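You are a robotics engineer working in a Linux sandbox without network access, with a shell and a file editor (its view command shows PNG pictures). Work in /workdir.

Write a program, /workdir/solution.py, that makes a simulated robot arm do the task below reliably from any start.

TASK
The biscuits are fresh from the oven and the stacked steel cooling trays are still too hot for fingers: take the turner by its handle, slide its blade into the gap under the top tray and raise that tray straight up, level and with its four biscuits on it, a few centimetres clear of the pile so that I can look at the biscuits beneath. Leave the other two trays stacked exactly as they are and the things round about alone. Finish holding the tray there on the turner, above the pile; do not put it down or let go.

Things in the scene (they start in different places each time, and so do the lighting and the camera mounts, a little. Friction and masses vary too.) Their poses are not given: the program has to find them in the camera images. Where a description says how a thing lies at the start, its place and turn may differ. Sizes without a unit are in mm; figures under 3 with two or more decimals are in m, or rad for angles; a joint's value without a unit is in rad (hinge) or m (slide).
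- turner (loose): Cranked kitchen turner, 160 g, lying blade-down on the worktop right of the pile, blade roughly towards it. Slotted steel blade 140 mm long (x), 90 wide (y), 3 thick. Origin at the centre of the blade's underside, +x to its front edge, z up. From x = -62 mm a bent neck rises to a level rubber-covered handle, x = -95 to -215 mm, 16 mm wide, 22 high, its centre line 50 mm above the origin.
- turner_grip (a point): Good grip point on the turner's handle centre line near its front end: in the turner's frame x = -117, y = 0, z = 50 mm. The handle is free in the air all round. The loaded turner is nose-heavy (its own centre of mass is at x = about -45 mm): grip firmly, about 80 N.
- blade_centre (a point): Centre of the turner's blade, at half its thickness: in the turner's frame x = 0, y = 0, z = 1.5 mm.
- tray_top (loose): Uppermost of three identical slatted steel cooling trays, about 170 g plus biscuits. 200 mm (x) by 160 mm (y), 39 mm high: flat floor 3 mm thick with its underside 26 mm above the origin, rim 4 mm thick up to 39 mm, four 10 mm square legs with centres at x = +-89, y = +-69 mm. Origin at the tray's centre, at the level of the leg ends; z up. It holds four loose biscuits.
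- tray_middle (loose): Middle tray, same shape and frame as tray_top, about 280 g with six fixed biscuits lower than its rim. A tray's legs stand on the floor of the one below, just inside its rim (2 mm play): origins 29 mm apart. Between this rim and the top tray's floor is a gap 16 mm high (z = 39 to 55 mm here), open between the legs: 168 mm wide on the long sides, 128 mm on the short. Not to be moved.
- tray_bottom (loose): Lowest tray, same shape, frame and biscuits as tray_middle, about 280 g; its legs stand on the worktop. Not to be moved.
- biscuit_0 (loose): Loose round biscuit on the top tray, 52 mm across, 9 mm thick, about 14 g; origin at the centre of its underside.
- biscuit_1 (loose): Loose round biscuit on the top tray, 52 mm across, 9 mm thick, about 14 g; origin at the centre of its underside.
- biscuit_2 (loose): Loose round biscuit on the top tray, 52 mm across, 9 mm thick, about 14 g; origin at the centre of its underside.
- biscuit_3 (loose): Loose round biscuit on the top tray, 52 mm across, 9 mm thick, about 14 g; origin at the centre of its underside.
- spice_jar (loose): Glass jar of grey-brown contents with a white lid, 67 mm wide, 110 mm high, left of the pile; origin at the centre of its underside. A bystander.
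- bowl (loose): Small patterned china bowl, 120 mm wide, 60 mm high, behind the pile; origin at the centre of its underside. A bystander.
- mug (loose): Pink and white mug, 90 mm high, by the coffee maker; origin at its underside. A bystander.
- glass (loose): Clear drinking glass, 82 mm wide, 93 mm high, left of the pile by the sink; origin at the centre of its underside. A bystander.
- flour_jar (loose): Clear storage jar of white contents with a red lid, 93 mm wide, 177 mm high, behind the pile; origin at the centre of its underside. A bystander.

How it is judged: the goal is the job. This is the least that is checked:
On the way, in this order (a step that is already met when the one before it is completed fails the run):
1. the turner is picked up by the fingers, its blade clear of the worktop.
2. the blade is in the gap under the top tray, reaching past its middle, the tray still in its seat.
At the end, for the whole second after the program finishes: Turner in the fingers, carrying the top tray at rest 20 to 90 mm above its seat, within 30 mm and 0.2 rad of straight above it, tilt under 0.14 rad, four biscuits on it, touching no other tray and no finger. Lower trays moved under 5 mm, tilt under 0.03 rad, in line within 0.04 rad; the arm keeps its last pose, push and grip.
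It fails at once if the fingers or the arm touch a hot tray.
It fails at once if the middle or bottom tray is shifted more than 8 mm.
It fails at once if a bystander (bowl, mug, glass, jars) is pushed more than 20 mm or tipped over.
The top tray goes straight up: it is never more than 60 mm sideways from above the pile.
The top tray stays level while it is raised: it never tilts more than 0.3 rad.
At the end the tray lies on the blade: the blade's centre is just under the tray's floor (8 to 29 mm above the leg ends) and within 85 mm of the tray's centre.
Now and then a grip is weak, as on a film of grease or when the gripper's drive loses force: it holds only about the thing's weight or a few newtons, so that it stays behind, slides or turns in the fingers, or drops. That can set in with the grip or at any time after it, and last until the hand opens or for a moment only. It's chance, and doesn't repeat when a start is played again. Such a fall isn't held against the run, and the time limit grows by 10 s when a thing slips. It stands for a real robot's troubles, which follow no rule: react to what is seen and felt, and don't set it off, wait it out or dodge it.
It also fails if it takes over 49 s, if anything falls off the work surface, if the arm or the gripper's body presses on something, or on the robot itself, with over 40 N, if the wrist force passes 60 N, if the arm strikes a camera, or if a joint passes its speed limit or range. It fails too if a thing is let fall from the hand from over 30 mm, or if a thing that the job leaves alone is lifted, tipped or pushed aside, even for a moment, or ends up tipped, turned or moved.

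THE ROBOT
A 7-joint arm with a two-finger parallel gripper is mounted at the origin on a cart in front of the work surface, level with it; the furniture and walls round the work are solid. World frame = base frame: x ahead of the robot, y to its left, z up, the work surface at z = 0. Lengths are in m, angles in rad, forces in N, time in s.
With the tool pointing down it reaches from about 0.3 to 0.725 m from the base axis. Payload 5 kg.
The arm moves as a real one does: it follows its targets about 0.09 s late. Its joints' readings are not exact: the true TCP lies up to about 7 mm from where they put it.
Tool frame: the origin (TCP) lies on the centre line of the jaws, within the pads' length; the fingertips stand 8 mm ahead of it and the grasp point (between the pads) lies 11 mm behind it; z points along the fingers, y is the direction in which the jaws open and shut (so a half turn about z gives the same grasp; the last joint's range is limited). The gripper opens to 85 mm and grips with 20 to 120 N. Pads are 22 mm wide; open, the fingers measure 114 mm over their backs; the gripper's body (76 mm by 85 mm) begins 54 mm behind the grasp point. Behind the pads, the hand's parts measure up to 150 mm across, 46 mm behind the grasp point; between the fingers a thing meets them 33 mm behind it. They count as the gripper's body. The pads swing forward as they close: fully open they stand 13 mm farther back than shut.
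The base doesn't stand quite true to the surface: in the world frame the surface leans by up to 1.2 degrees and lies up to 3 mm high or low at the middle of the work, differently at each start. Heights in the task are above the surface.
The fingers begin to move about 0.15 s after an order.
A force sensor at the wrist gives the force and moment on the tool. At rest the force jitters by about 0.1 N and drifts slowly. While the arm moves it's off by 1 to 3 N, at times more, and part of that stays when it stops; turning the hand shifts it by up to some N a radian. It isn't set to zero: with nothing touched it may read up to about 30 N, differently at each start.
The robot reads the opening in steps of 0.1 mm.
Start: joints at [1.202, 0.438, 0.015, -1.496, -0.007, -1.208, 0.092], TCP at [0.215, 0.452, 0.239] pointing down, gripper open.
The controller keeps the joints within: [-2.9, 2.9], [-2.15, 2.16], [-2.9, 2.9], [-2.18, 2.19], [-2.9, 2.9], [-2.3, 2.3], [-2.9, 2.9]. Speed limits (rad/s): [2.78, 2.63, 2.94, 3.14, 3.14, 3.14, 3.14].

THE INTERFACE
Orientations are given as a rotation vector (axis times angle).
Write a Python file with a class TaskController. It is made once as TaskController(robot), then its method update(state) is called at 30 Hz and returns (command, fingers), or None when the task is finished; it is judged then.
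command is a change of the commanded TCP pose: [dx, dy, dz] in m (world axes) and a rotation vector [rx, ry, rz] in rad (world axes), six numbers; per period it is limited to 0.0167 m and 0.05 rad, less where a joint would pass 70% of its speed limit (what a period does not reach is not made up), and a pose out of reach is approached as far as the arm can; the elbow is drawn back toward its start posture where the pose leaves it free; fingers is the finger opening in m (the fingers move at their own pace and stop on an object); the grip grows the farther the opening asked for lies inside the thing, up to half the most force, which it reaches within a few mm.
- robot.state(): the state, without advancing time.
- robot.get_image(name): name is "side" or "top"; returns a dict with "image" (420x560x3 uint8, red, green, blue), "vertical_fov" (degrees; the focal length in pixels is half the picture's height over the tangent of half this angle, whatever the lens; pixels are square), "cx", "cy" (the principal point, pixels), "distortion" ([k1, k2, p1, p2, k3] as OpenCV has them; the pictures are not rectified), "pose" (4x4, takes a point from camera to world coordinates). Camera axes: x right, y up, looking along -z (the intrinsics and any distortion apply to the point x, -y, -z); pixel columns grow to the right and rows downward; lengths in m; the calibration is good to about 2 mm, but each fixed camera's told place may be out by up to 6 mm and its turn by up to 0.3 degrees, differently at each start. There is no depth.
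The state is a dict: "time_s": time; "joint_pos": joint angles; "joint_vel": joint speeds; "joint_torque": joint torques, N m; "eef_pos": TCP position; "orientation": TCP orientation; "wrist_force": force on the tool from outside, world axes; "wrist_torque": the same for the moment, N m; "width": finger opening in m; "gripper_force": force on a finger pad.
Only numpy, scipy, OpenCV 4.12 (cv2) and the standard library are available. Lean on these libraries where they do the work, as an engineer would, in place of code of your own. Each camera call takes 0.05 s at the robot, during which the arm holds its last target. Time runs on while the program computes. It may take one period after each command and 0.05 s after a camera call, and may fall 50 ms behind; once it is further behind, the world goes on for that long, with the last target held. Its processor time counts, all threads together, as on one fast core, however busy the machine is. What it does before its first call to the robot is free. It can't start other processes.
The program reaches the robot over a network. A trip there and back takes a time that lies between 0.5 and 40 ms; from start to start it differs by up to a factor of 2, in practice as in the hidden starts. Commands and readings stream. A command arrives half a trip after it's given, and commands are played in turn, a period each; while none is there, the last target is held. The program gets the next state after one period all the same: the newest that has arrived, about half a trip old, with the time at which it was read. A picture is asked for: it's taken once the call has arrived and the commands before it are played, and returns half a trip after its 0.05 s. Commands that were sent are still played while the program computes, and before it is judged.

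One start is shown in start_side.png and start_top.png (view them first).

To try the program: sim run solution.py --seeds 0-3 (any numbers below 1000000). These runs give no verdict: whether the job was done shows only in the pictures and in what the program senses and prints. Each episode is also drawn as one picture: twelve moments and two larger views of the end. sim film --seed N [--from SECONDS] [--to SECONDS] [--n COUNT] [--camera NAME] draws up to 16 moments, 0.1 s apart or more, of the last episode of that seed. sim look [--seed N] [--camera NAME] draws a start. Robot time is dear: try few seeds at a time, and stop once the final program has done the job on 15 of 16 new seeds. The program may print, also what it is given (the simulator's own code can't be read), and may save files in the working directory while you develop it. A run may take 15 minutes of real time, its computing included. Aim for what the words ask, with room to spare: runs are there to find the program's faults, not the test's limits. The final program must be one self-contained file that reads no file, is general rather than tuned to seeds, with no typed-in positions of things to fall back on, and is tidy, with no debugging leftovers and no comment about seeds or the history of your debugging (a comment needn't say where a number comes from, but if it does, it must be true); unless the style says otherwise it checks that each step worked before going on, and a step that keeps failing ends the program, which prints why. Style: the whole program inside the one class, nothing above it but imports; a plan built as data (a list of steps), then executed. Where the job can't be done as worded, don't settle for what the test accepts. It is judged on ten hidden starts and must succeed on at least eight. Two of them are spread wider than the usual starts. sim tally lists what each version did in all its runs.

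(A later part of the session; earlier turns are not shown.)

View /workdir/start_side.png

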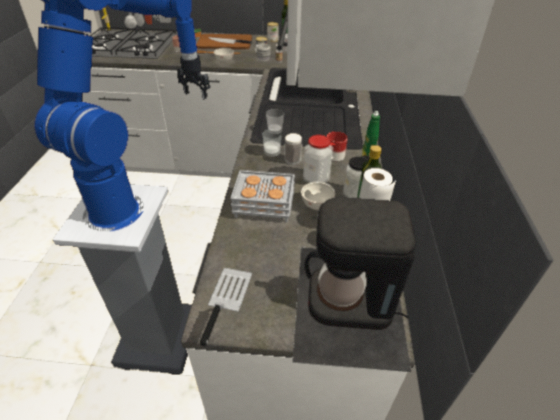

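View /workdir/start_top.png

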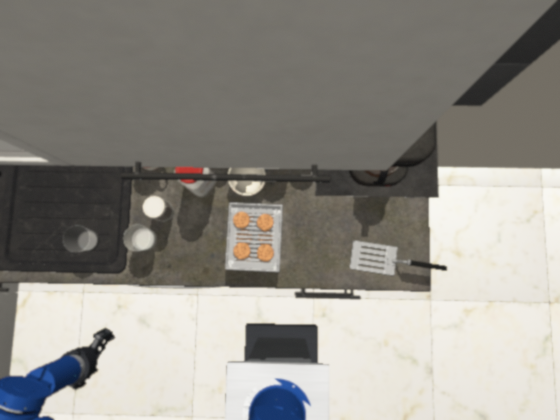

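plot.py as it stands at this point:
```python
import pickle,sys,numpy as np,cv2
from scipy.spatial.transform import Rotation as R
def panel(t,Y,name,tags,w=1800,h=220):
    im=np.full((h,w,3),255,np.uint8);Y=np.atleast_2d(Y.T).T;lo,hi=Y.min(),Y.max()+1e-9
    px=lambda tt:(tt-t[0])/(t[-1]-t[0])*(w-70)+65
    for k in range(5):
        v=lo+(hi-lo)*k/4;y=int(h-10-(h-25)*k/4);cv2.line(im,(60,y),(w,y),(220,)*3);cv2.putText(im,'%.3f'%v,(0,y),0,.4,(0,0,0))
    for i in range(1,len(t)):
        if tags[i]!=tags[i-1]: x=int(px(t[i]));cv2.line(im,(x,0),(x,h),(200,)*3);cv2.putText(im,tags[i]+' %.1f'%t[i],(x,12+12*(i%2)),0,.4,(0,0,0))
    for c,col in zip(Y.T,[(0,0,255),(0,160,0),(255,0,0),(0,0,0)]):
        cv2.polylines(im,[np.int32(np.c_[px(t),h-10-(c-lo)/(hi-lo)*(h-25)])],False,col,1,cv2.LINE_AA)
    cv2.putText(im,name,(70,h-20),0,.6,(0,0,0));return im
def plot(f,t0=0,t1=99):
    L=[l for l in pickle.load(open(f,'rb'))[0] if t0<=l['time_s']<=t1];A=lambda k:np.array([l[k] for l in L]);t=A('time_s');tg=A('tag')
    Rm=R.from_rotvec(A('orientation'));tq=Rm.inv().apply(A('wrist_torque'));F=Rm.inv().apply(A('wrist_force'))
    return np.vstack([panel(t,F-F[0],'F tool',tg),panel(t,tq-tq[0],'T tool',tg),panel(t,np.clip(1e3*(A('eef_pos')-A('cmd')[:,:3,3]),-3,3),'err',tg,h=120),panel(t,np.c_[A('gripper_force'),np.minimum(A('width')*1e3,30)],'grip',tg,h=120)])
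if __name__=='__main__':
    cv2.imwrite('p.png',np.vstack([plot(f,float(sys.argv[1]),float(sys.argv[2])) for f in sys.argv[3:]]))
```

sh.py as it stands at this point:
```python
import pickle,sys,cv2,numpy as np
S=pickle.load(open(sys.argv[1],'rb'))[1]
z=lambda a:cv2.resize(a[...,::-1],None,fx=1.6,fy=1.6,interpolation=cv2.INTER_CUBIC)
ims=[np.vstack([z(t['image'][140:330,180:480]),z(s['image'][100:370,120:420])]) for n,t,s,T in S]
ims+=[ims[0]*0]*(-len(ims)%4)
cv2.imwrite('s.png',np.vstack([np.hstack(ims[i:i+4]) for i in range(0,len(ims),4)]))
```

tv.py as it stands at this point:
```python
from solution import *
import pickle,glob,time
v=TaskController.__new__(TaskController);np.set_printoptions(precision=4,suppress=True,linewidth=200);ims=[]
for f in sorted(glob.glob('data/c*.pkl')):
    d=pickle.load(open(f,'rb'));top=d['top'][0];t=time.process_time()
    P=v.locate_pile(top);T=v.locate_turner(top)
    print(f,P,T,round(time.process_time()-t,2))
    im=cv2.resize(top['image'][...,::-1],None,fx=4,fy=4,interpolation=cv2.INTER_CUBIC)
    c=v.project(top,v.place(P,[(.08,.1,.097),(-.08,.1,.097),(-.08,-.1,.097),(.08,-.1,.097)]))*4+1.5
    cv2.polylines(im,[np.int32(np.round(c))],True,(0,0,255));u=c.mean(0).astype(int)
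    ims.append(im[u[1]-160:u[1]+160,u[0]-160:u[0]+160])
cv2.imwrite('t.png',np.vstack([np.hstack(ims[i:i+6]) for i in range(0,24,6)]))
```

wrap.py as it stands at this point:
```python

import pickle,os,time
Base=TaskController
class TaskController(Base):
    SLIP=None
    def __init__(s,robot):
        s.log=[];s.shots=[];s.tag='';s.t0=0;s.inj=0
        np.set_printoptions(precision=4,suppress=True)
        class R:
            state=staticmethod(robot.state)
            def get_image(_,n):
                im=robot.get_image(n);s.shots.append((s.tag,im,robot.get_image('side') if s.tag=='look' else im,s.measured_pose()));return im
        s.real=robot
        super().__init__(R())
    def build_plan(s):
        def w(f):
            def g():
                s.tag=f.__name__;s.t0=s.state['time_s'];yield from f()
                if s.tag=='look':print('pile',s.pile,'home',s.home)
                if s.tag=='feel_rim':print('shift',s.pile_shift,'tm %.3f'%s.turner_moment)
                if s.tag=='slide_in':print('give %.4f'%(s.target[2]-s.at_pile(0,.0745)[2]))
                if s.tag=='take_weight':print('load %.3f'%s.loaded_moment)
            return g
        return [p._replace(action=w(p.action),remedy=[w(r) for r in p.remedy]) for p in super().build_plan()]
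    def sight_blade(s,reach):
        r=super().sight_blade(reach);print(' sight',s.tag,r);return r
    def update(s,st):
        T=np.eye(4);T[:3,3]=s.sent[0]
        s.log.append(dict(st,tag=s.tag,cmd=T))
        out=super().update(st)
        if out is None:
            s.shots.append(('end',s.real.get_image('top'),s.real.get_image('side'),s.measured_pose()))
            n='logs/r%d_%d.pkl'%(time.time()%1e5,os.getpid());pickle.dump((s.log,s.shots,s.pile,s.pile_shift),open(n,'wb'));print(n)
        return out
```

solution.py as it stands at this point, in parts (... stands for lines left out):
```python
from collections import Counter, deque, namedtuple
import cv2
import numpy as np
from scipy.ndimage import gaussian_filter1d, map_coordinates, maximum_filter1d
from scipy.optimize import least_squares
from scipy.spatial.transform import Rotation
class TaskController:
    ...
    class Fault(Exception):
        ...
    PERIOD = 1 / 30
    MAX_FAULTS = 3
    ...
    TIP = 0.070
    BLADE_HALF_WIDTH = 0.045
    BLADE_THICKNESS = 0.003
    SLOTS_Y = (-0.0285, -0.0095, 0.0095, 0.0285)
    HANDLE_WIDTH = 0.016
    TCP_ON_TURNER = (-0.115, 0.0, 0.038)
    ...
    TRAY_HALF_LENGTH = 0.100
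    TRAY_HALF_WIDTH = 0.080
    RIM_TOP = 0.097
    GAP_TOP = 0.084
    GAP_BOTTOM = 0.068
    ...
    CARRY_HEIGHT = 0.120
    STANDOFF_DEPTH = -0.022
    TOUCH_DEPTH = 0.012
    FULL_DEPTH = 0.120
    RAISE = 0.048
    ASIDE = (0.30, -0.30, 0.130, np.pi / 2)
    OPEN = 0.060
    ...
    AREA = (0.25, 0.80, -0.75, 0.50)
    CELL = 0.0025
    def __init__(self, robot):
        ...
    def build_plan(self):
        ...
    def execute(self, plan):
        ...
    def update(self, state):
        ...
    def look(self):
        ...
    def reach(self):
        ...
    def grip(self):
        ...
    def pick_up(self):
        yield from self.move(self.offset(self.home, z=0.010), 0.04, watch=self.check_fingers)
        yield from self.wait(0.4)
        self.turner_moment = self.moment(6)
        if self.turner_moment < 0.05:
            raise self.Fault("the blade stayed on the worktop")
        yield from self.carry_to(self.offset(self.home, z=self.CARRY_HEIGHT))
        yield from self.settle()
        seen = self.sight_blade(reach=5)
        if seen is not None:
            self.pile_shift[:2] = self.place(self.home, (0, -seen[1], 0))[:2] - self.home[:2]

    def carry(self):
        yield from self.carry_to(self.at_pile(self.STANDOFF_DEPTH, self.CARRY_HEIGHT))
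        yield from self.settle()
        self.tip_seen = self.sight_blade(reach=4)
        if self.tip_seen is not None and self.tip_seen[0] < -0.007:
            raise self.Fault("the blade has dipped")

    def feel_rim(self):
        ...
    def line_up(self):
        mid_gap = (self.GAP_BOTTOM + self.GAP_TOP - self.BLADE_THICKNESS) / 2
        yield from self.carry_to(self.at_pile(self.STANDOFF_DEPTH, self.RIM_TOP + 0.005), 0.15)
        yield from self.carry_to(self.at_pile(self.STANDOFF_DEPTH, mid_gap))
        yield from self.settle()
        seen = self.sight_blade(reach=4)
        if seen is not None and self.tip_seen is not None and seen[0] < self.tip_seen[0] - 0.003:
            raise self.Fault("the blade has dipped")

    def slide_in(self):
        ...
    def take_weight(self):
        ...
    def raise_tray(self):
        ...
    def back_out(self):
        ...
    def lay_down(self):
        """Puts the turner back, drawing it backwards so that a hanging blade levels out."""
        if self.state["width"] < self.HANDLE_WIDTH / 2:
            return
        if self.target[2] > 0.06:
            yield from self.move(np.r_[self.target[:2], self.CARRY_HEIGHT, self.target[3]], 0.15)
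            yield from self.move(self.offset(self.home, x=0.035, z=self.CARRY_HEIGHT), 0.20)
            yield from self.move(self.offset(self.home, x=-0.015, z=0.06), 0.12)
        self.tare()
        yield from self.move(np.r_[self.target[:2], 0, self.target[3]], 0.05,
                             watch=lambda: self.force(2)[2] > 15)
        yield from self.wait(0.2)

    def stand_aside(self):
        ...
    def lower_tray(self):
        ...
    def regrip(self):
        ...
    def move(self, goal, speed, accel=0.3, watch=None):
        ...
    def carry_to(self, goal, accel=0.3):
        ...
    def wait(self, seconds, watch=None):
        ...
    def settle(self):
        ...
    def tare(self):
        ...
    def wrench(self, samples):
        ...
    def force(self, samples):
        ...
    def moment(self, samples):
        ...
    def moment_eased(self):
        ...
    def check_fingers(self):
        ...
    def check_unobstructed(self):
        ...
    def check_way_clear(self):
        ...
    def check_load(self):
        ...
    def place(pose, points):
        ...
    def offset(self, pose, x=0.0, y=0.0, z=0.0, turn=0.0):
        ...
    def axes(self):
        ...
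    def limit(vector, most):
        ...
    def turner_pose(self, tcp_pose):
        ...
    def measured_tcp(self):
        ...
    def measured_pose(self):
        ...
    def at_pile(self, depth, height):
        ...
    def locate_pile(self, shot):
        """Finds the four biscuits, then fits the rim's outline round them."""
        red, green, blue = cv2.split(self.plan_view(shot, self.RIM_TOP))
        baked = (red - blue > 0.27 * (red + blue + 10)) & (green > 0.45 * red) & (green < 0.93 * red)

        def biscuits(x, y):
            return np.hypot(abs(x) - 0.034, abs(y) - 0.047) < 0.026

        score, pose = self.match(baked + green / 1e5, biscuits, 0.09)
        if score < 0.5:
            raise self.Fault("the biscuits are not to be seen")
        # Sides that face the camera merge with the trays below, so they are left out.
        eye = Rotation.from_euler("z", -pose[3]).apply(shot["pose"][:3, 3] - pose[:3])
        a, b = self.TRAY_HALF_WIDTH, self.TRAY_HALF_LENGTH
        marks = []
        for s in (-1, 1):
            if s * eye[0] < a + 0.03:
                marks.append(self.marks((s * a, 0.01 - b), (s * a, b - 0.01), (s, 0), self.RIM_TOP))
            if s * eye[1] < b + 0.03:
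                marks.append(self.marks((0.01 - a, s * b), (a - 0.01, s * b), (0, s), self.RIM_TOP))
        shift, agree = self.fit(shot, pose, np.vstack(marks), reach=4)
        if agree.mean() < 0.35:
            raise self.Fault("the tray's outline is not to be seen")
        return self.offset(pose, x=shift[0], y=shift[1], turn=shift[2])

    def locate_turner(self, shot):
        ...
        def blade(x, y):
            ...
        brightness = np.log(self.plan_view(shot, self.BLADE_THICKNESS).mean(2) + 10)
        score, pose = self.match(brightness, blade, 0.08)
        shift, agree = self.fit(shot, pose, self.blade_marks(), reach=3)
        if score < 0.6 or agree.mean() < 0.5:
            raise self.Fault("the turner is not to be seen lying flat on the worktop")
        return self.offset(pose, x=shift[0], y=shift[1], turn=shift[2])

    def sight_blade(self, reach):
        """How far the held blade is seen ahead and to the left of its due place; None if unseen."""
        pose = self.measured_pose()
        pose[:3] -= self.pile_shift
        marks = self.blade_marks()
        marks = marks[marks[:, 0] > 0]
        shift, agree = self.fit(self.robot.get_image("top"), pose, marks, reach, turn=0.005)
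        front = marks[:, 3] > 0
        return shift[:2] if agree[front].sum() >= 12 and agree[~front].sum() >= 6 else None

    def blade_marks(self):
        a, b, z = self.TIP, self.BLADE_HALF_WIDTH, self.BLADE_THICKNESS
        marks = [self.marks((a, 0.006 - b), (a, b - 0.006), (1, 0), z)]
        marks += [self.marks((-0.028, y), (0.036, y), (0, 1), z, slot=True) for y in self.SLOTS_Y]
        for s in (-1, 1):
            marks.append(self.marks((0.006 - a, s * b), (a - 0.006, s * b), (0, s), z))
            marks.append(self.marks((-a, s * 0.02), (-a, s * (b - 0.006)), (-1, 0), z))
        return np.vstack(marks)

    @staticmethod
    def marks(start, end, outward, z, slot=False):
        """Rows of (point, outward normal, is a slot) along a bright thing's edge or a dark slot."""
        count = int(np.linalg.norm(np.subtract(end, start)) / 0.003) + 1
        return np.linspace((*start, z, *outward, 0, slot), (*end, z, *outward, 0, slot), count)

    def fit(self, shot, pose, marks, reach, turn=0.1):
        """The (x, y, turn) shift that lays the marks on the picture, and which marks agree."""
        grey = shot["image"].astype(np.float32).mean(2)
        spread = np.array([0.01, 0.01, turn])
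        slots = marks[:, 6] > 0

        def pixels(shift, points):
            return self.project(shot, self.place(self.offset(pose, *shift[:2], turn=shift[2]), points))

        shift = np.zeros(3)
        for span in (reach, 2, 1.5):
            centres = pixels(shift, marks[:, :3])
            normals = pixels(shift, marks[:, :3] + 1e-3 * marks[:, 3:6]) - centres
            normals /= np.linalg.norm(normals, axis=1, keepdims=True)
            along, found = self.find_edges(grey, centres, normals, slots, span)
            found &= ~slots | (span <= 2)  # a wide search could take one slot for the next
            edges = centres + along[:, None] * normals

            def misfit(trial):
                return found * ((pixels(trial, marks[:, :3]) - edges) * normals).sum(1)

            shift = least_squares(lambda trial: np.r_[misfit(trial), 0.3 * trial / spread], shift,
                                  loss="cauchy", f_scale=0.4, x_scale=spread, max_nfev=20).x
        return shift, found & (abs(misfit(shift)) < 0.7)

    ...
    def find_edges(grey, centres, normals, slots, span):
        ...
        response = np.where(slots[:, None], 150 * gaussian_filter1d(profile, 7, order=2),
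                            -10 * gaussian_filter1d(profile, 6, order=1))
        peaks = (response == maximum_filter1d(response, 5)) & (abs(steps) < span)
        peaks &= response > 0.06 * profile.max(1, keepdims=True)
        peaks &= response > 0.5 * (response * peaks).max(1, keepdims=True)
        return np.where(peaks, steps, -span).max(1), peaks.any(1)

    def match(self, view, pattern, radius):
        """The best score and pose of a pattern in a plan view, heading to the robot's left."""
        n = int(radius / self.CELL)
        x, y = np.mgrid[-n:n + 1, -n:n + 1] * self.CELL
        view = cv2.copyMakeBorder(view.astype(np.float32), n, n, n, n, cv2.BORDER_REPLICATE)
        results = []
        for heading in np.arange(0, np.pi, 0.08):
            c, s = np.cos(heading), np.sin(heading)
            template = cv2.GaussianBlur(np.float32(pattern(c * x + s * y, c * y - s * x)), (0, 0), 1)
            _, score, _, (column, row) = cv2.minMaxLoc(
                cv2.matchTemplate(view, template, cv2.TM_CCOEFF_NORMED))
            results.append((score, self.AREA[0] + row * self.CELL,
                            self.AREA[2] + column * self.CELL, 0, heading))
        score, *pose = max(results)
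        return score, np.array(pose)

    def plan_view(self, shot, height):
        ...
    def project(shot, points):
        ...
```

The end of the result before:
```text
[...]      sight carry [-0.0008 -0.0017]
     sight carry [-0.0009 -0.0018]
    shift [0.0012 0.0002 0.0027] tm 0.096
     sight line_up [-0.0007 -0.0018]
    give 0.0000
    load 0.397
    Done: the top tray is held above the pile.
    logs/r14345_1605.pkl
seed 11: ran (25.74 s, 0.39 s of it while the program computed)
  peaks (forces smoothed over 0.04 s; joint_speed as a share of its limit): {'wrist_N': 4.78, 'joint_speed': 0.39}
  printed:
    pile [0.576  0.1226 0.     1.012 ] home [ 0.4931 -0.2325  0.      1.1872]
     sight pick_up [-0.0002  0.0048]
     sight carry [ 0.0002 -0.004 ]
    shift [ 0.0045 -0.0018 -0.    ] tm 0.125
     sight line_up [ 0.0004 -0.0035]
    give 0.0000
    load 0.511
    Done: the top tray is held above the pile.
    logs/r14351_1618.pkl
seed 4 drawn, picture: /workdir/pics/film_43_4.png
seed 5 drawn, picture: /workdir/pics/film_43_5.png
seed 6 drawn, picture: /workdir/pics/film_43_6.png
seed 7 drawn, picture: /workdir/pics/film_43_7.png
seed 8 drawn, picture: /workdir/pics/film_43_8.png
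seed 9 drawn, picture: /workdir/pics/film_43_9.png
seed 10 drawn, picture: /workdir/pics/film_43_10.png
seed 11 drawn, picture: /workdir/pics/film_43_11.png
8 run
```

```bash
cd /workdir; python3 plot.py 4 26 logs/r14358_1594.pkl logs/r14345_1605.pkl logs/r14311_1562.pkl
cat > sh.py <<'E'
import pickle,sys,cv2,numpy as np
from solution import *
v=TaskController.__new__(TaskController)
rows=[]
for f in sys.argv[1:]:
    L,S,pile,shift=pickle.load(open(f,'rb'));r=[]
    for n,t,s,T in S:
        if n in('look',):continue
        c=v.project(t,v.place(T,[(0.04,0,0)]))[0].astype(int)
        im=cv2.resize(t['image'][...,::-1],None,fx=4,fy=4,interpolation=cv2.INTER_CUBIC)
        p=v.project(t,v.place(T,[(.07,.045,0),(.07,-.045,0),(0,-.045,0),(0,.045,0)])-shift)*4+1.5
        for q in p: cv2.circle(im,tuple(np.int32(q)),2,(0,0,255),-1)
        r.append(im[c[1]*4-150:c[1]*4+150,c[0]*4-150:c[0]*4+150].copy());cv2.putText(r[-1],n,(0,15),0,.6,(0,255,255))
    r=r[-5:];r+=[r[0]*0]*(5-len(r));rows.append(np.hstack(r))
cv2.imwrite('s.png',np.vstack(rows))
E
python3 sh.py logs/r14308_1559.pkl logs/r14311_1562.pkl logs/r14345_1605.pkl logs/r14351_1618.pkl
```

View /workdir/p.png

View /workdir/s.png

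View /workdir/pics/film_43_4.png

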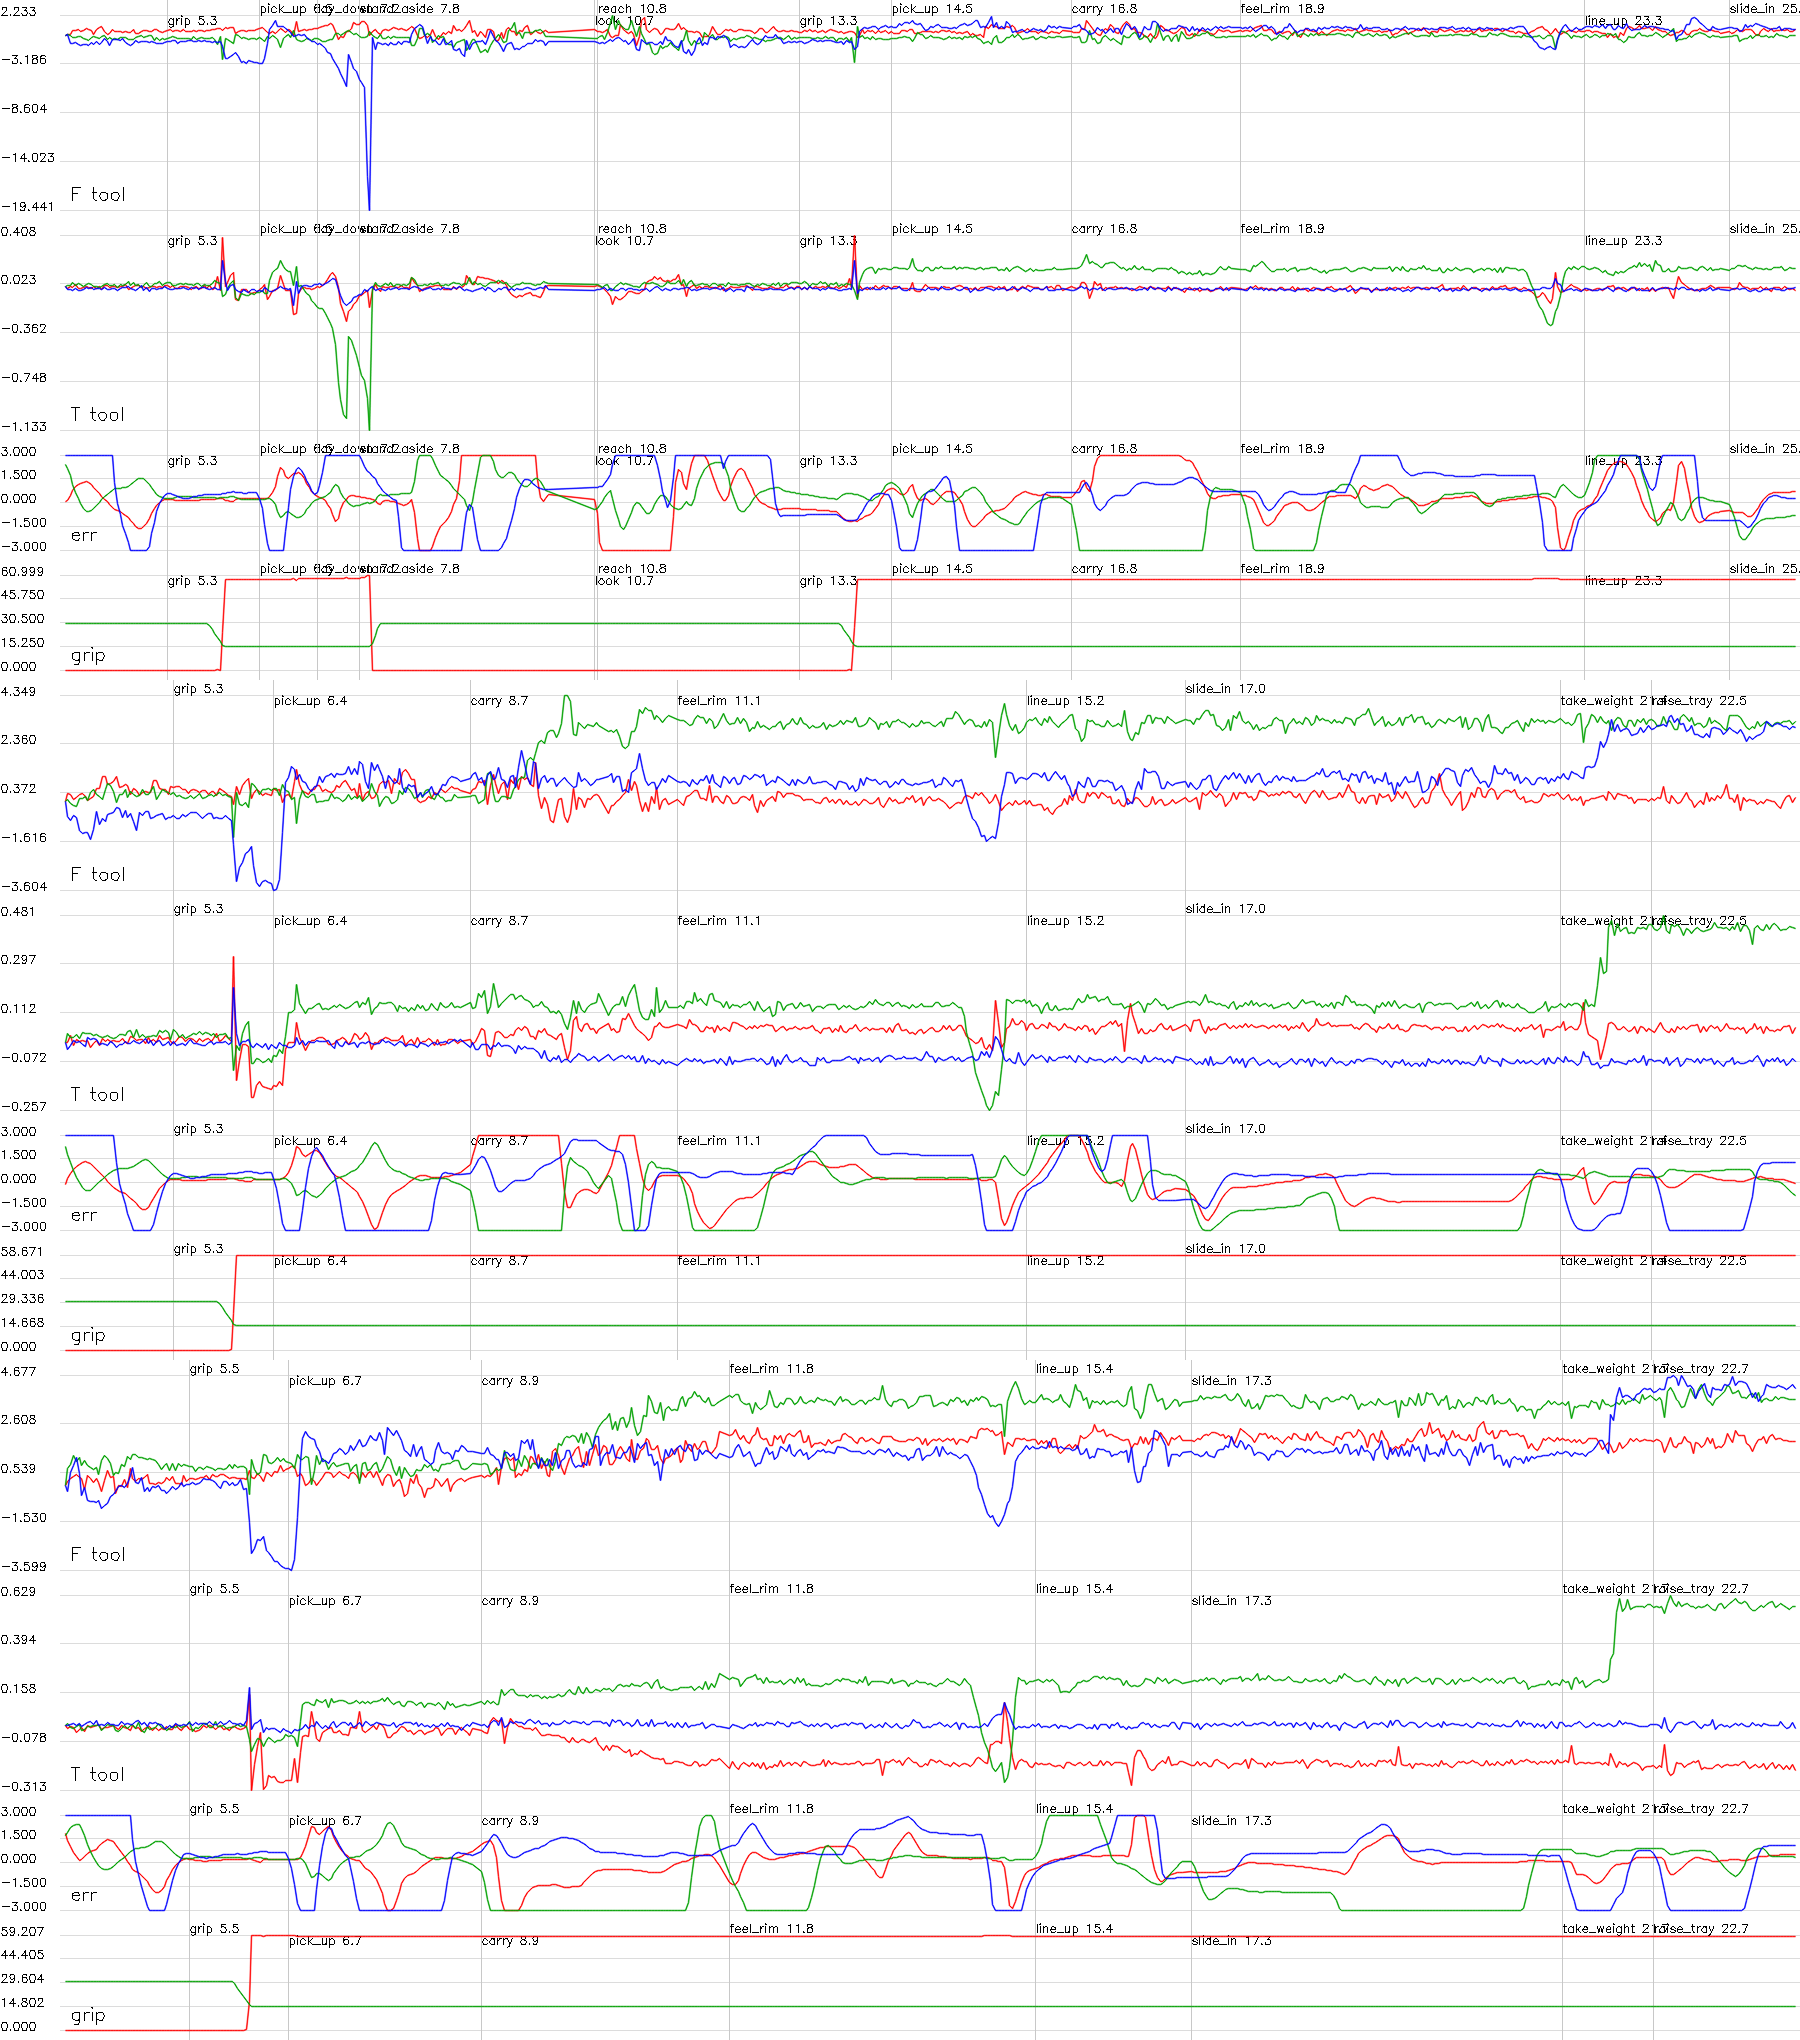

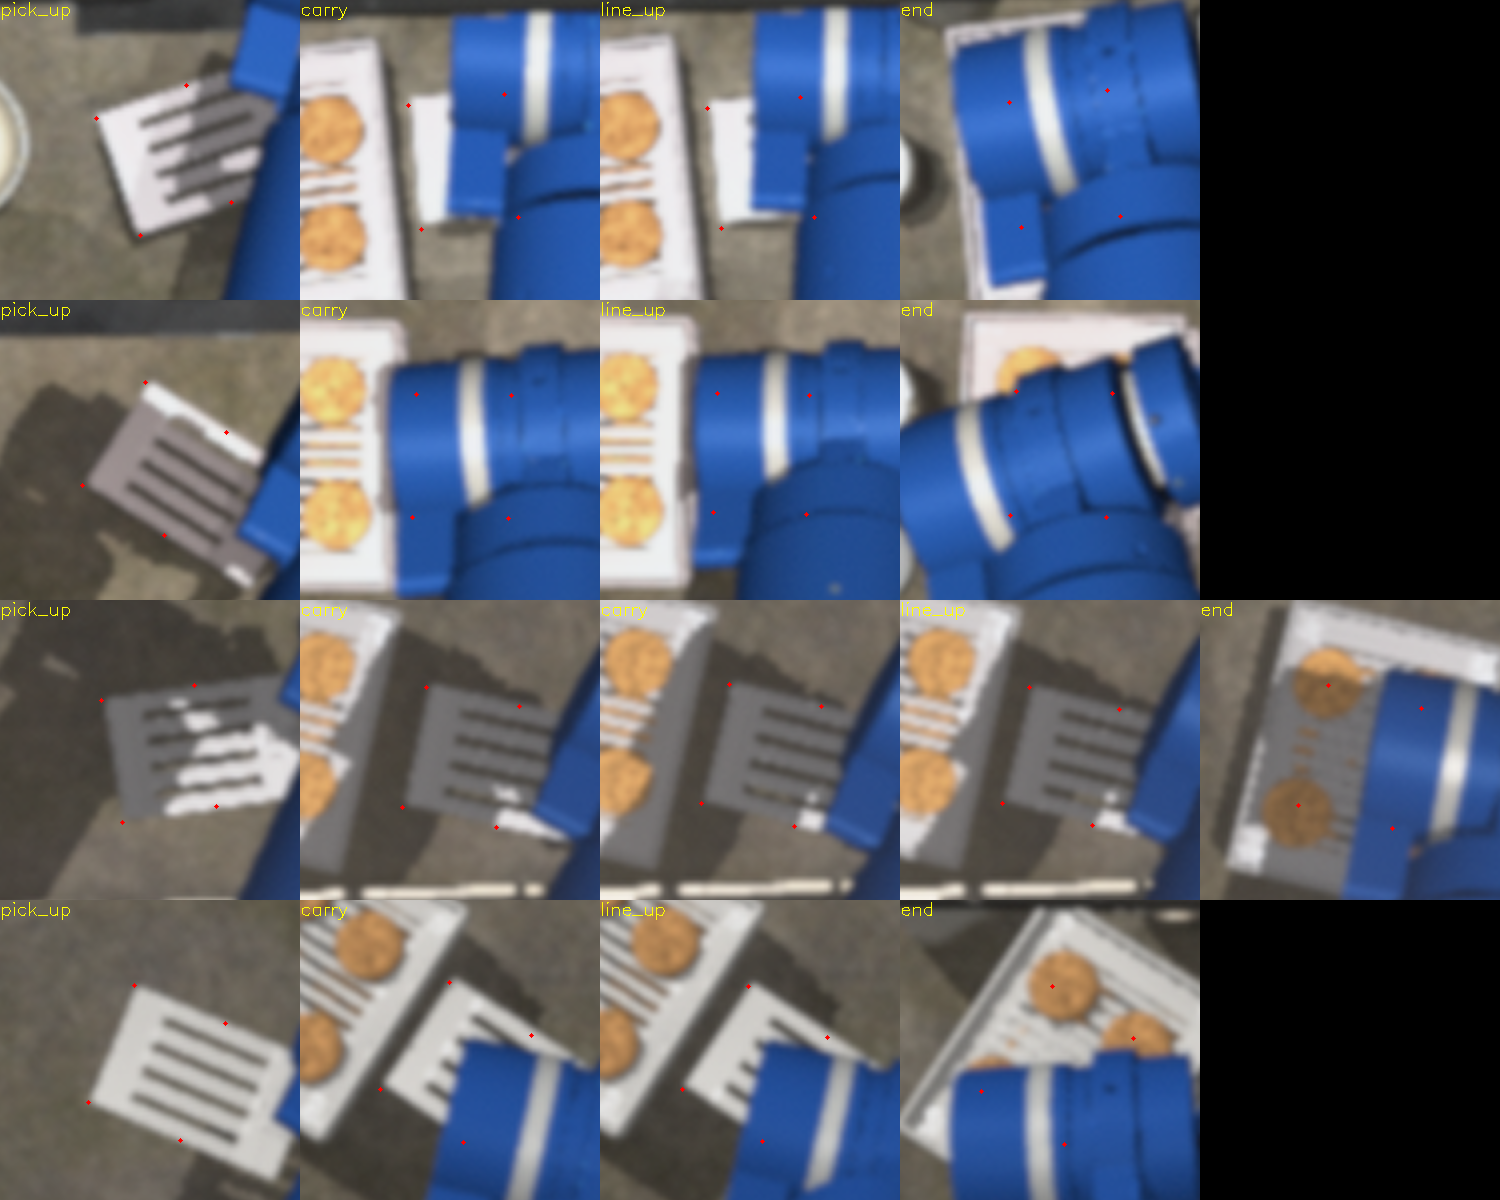

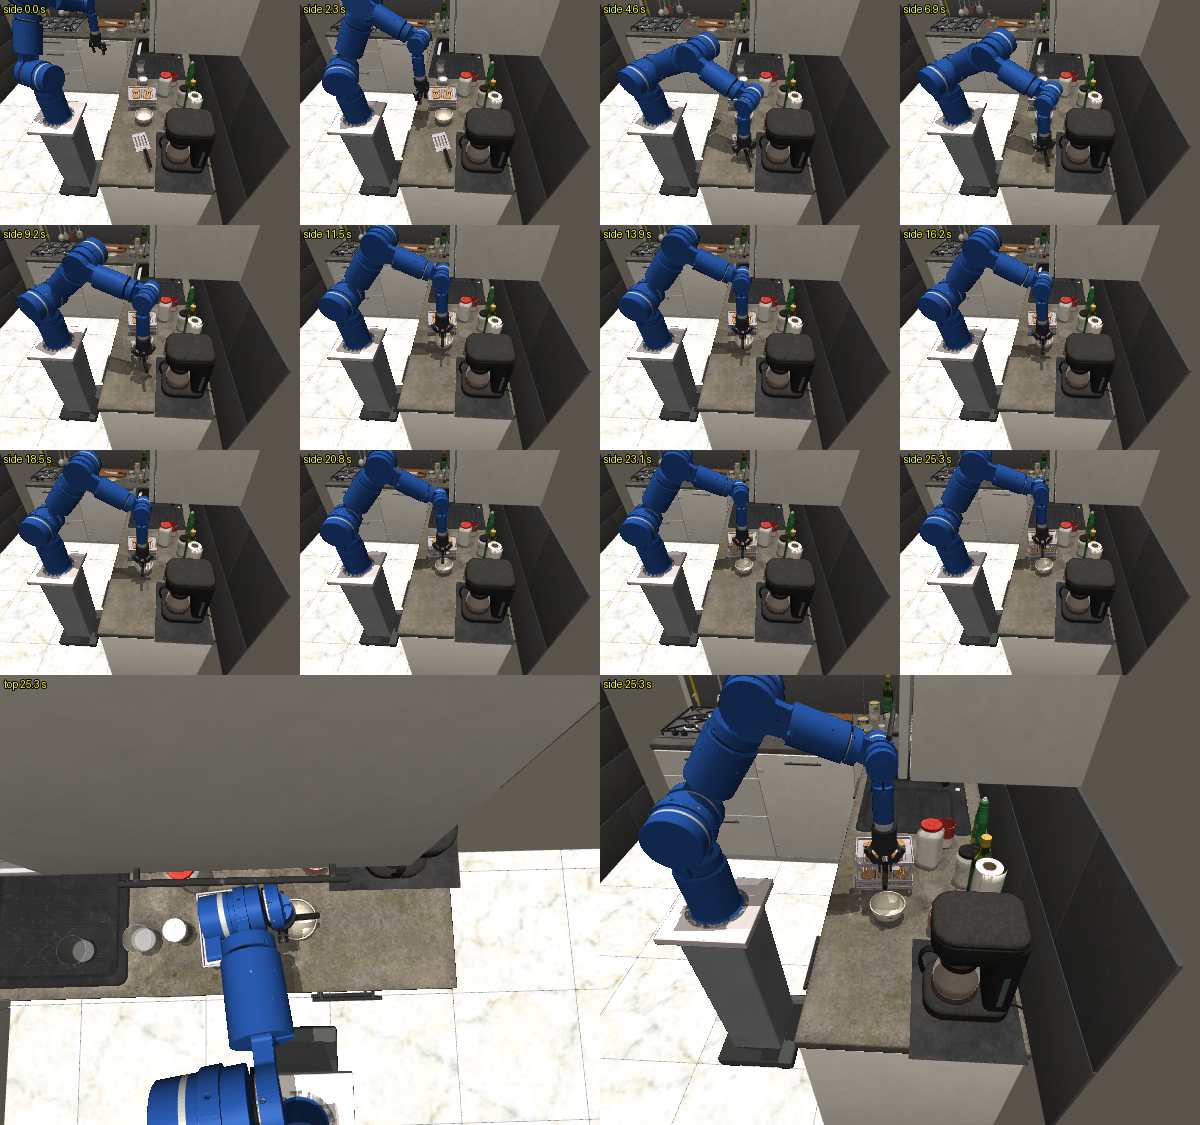

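```bash
cd /workdir; cat > dbg.py <<'E'
import pickle,sys,cv2,numpy as np
from solution import *
v=TaskController.__new__(TaskController)
L,S,pile,shift=pickle.load(open('logs/r14308_1559.pkl','rb'))
o=[]
for n,t,s,T in S[2:4]:
    T=T.copy();T[:3]-=shift;m=v.blade_marks();m=m[m[:,0]>0]
    sh,ag=v.fit(t,T,m,4,0.005);print(n,sh,ag.astype(int))
    c=v.project(t,v.place(T,[(0.06,0,0)]))[0].astype(int)
    im=cv2.resize(t['image'][c[1]-30:c[1]+30,c[0]-30:c[0]+30,::-1],None,fx=12,fy=12,interpolation=cv2.INTER_CUBIC)
    for P,col in((T,(0,255,0)),(v.offset(T,*sh[:2]),(0,0,255))):
        for q in (v.project(t,v.place(P,m[:,:3]))-c+30.5)*12: cv2.circle(im,tuple(np.int32(q)),2,col,-1)
    o.append(im)
cv2.imwrite('s.png',np.hstack(o))
E
python3 dbg.py
```

View /workdir/s.png

```text
carry [-0.00032279 -0.00187834 -0.04401125] [1 1 1 1 1 1 1 1 1 1 1 1 1 1 1 1 1 1 1 1 1 1 1 1 1 1 1 0 0 0 0 0 0 0 0 0 0
 0 0 0 0 0 0 0 0 0 0 0 0 0 0 1 0 0 0 0 0 0 0 0 0 0 0 0 0 0 0 0 0 0 0 0 0 0
 0 0 0 0 0 0 0 0 0 0 0 0 0 1 1 1 1 1 1 1 1 1 0 0 0 0 0 0 0 0 0 0 0 0 0 1 1
 1 1 1 1 1 1]
line_up [ 0.00953914 -0.00388618 -0.00587911] [1 1 1 1 1 1 1 1 1 1 1 1 1 1 1 1 1 1 1 1 1 1 1 1 1 1 1 0 0 0 0 0 0 0 0 1 1
 1 0 0 0 0 0 0 0 0 0 0 1 1 0 0 0 0 0 0 0 0 0 0 0 0 0 0 0 0 0 0 0 0 0 0 0 0
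 0 0 0 0 0 0 0 0 1 1 1 1 1 1 1 1 1 1 1 1 1 0 0 0 0 0 0 0 0 0 1 1 1 1 1 1 1
 1 1 1 1 1 0]
```

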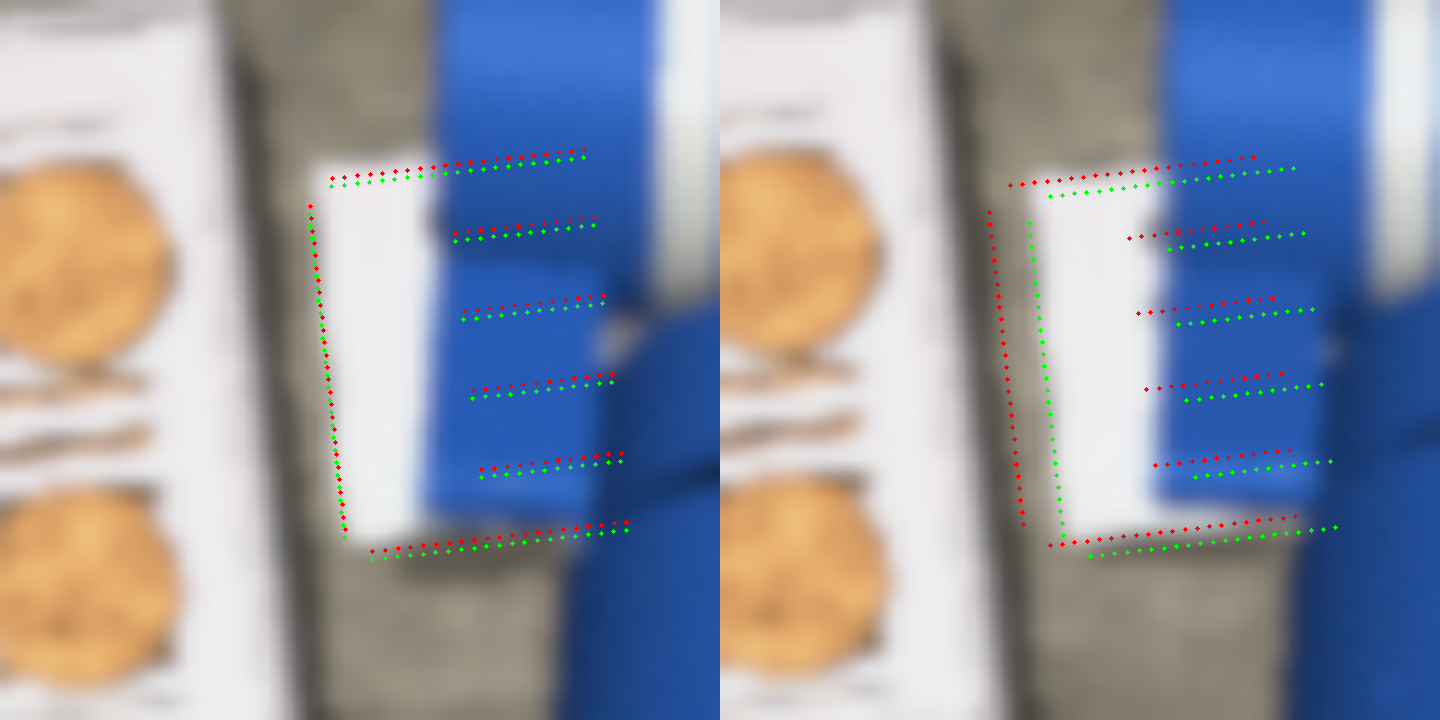

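```bash
cd /workdir; python3 - <<'E'
s=open('solution.py').read()
a=s.index("    def sight_blade(self"); b=s.index("    def blade_marks")
s=s[:a]+'''    def sight_blade(self, reaches=(1.5, 4)):
        """How far the held blade is seen ahead and to the left of its due place; None if unseen.

        The narrow search comes first, so that a shadow nearby is not taken for the blade.
        """
        shot = self.robot.get_image("top")
        pose = self.measured_pose() - np.r_[self.pile_shift, 0]
        marks = self.blade_marks()
        marks = marks[marks[:, 0] > 0]
        front = marks[:, 3] > 0
        for reach in reaches:
            shift, agree = self.fit(shot, pose, marks, reach, turn=0)
            if agree[front].sum() >= 12 and agree[~front].sum() >= 6:
                return shift[:2]
        return None

'''+s[b:]
a=s.index("    def fit(self"); b=s.index("    def match(self")
s=s[:a]+'''    def fit(self, shot, pose, marks, reach, turn=0.1, rival=1.0):
        """The (x, y, turn) shift that lays the marks on the picture, and which marks agree."""
        grey = shot["image"].astype(np.float32).mean(2)
        scale = np.array([0.01, 0.01, turn])
        slots = marks[:, 6] > 0

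        def pixels(trial, points):
            dx, dy, angle = trial * scale
            return self.project(shot, self.place(self.offset(pose, dx, dy, turn=angle), points))

        best = np.zeros(3)
        for span in (reach, min(reach, 2), 1.5):
            centres = pixels(best, marks[:, :3])
            normals = pixels(best, marks[:, :3] + 1e-3 * marks[:, 3:6]) - centres
            normals /= np.linalg.norm(normals, axis=1, keepdims=True)
            along, found = self.find_edges(grey, centres, normals, slots, span, rival)
            found &= ~slots | (span <= 2)  # a wide search could take one slot for the next
            edges = centres + along[:, None] * normals

            def misfit(trial):
                return found * ((pixels(trial, marks[:, :3]) - edges) * normals).sum(1)

            best = least_squares(lambda trial: np.r_[misfit(trial), 0.3 * trial], best,
                                 loss="cauchy", f_scale=0.4, max_nfev=20).x
        return best * scale, found & (abs(misfit(best)) < 0.7)

    @staticmethod
    def find_edges(grey, centres, normals, slots, span, rival):
        """Pixels along each normal to an edge or slot, and whether there is one.

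        Of those at least `rival` times as strong as the strongest, the outermost is taken.
        """
        steps = np.arange(-span - 3, span + 3.01, 0.1)
        spots = centres[:, None] + steps[:, None] * normals[:, None]
        profile = map_coordinates(grey, [spots[..., 1], spots[..., 0]], order=1, mode="nearest")
        response = np.where(slots[:, None], 150 * gaussian_filter1d(profile, 7, order=2),
                            -10 * gaussian_filter1d(profile, 6, order=1))
        peaks = (response == maximum_filter1d(response, 5)) & (abs(steps) < span)
        peaks &= response > 0.06 * profile.max(1, keepdims=True)
        peaks &= response >= rival * (response * peaks).max(1, keepdims=True)
        return np.where(peaks, steps, -span).max(1), peaks.any(1)

'''+s[b:]
s=s.replace("np.vstack(marks), reach=4)","np.vstack(marks), reach=4, rival=0.5)").replace("self.sight_blade(reach=4)","self.sight_blade()").replace("self.sight_blade(reach=5)","self.sight_blade(reaches=(5,))")
s=s.replace('''self.target[3]], 0.05,
                             watch=lambda: self.force(2)[2] > 15)''','''self.target[3]], 0.04,
                             watch=lambda: self.force(2)[2] > 15)''')
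open('solution.py','w').write(s)
w=open('wrap.py').read()
w=w.replace("def sight_blade(s,reach):","def sight_blade(s,**k):").replace("sight_blade(reach)","sight_blade(**k)")
w=w.replace("        out=super().update(st)\n","""        if s.SLIP:
            tag,after,dur,w=s.SLIP;t=st['time_s']
            if s.inj==0 and s.tag==tag and t-s.t0>after: s.inj=1;s.ti=t;print('inject %.2f'%t)
            if s.inj==1 and (t-s.ti>dur or s.fingers>0.02): s.inj=2;s.te=t
            if s.inj==1 or (s.inj==2 and t<s.te+0.5): st=dict(st,gripper_force=58.)
        out=super().update(st)
        if out and s.inj==1: out=(out[0],s.SLIP[3])
""")
open('wrap.py','w').write(w)
E
cat > inj.sh <<'E'
# name seed tag after dur width
(cat solution.py; sed "s/SLIP=None/SLIP=('$3',$4,$5,$6)/" wrap.py) > inj_$1.py; sim run inj_$1.py --seeds $2 > inj_$1.out 2>&1
E
python3 tv.py | head -12; python3 dbg.py | cut -c1-60
bash inj.sh a 12 carry 0.8 99 0.0159; bash inj.sh f 13 raise_tray 1.0 99 0.0158; cat inj_a.out inj_f.out
```

```text
data/c0_869.pkl [0.5093 0.109  0.     1.4565] [ 0.5194 -0.096   0.      1.5214] 0.48
data/c10_994.pkl [0.4957 0.0621 0.     1.4396] [ 0.5003 -0.3118  0.      1.6431] 0.48
data/c11_993.pkl [0.5289 0.1872 0.     1.7465] [ 0.523  -0.1926  0.      1.6612] 0.46
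data/c12_1025.pkl [0.5077 0.2665 0.     1.2929] [ 0.5373 -0.1105  0.      1.3021] 0.43
data/c13_1031.pkl [0.4956 0.1093 0.     1.6852] [ 0.517  -0.2443  0.      1.517 ] 0.43
data/c14_1028.pkl [0.5635 0.1686 0.     1.0451] [ 0.4724 -0.1634  0.      1.2057] 0.46
data/c15_1034.pkl [0.5234 0.1918 0.     1.4962] [ 0.5646 -0.2019  0.      1.8416] 0.43
data/c16_1060.pkl [0.5711 0.1686 0.     1.4985] [ 0.5059 -0.231   0.      1.5117] 0.45
data/c17_1063.pkl [0.5536 0.1846 0.     1.2628] [ 0.5615 -0.1009  0.      1.9663] 0.45
data/c18_1076.pkl [0.5539 0.1011 0.     0.856 ] [ 0.5189 -0.2501  0.      1.2796] 0.43
data/c19_1057.pkl [0.5658 0.0307 0.     1.0748] [ 0.5581 -0.2592  0.      1.4942] 0.43
data/c1_872.pkl [0.5027 0.1026 0.     1.381 ] [ 0.5881 -0.1728  0.      1.6076] 0.45
carry [-0.00033141 -0.00183472 -0.04460719] [1 1 1 1 1 1 1 1
 0 0 0 0 0 0 0 0 0 0 0 0 0 0 1 0 0 0 0 0 0 0 0 0 0 0 0 0 0 0
 0 0 0 0 0 0 0 0 0 0 0 0 0 1 1 1 1 1 1 1 1 1 0 0 0 0 0 0 0 0
 1 1 1 1 1 1]
line_up [-0.00046171 -0.00165606 -0.0404232 ] [1 1 1 1 1 1 1
 0 1 0 0 0 0 0 0 0 0 0 0 0 0 1 0 0 0 0 0 0 0 0 0 0 0 0 0 0 0
 0 0 0 0 0 0 0 0 0 0 0 0 1 1 1 1 1 1 1 1 1 1 0 0 0 0 0 0 1 1
 1 1 1 1 1 1]
seed 12: ran (48.87 s, 1.12 s of it while the program computed)
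  peaks (forces smoothed over 0.04 s; joint_speed as a share of its limit): {'wrist_N': 4.61, 'joint_speed': 0.37}
  printed:
    pile [0.5077 0.2665 0.     1.2931] home [ 0.5373 -0.1105  0.      1.3023]
    6.4 s, grip the handle: the grip is weak
    pile [0.5077 0.2665 0.     1.2931] home [ 0.5377 -0.1104  0.      1.2997]
     sight pick_up [-0.0009  0.0005]
    inject 16.45
     sight carry None
    17.7 s, carry it to the pile: the turner has swung down in the fingers
    pile [0.5077 0.2665 0.     1.2934] home [ 0.5353 -0.1212  0.      1.2931]
     sight pick_up [-0.0005  0.0002]
     sight carry [ 0.0009 -0.0039]
    shift [ 0.0002 -0.0001 -0.0035] tm 0.106
     sight line_up [ 0.0011 -0.0037]
    give 0.0000
    load 0.439
    Done: the top tray is held above the pile.
    logs/r14567_1798.pkl
seed 12 drawn, picture: /workdir/pics/film_44_12.png
1 run
seed 13: ran (31.03 s, 0.41 s of it while the program computed)
  peaks (forces smoothed over 0.04 s; joint_speed as a share of its limit): {'wrist_N': 4.61, 'joint_speed': 0.36}
  printed:
    pile [0.5625 0.1692 0.     1.0461] home [ 0.4724 -0.1634  0.      1.2057]
     sight pick_up [-0.0006 -0.0013]
     sight carry [ 0.0011 -0.0028]
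    shift [-0.0012  0.0005  0.0021] tm 0.112
     sight line_up [ 0.0018 -0.0026]
    give 0.0000
    load 0.498
    inject 22.90
    23.1 s, raise the tray: the turner gave way under the tray
    load 0.493
    Done: the top tray is held above the pile.
    logs/r14615_1821.pkl
seed 13 drawn, picture: /workdir/pics/film_45_13.png
1 run
```

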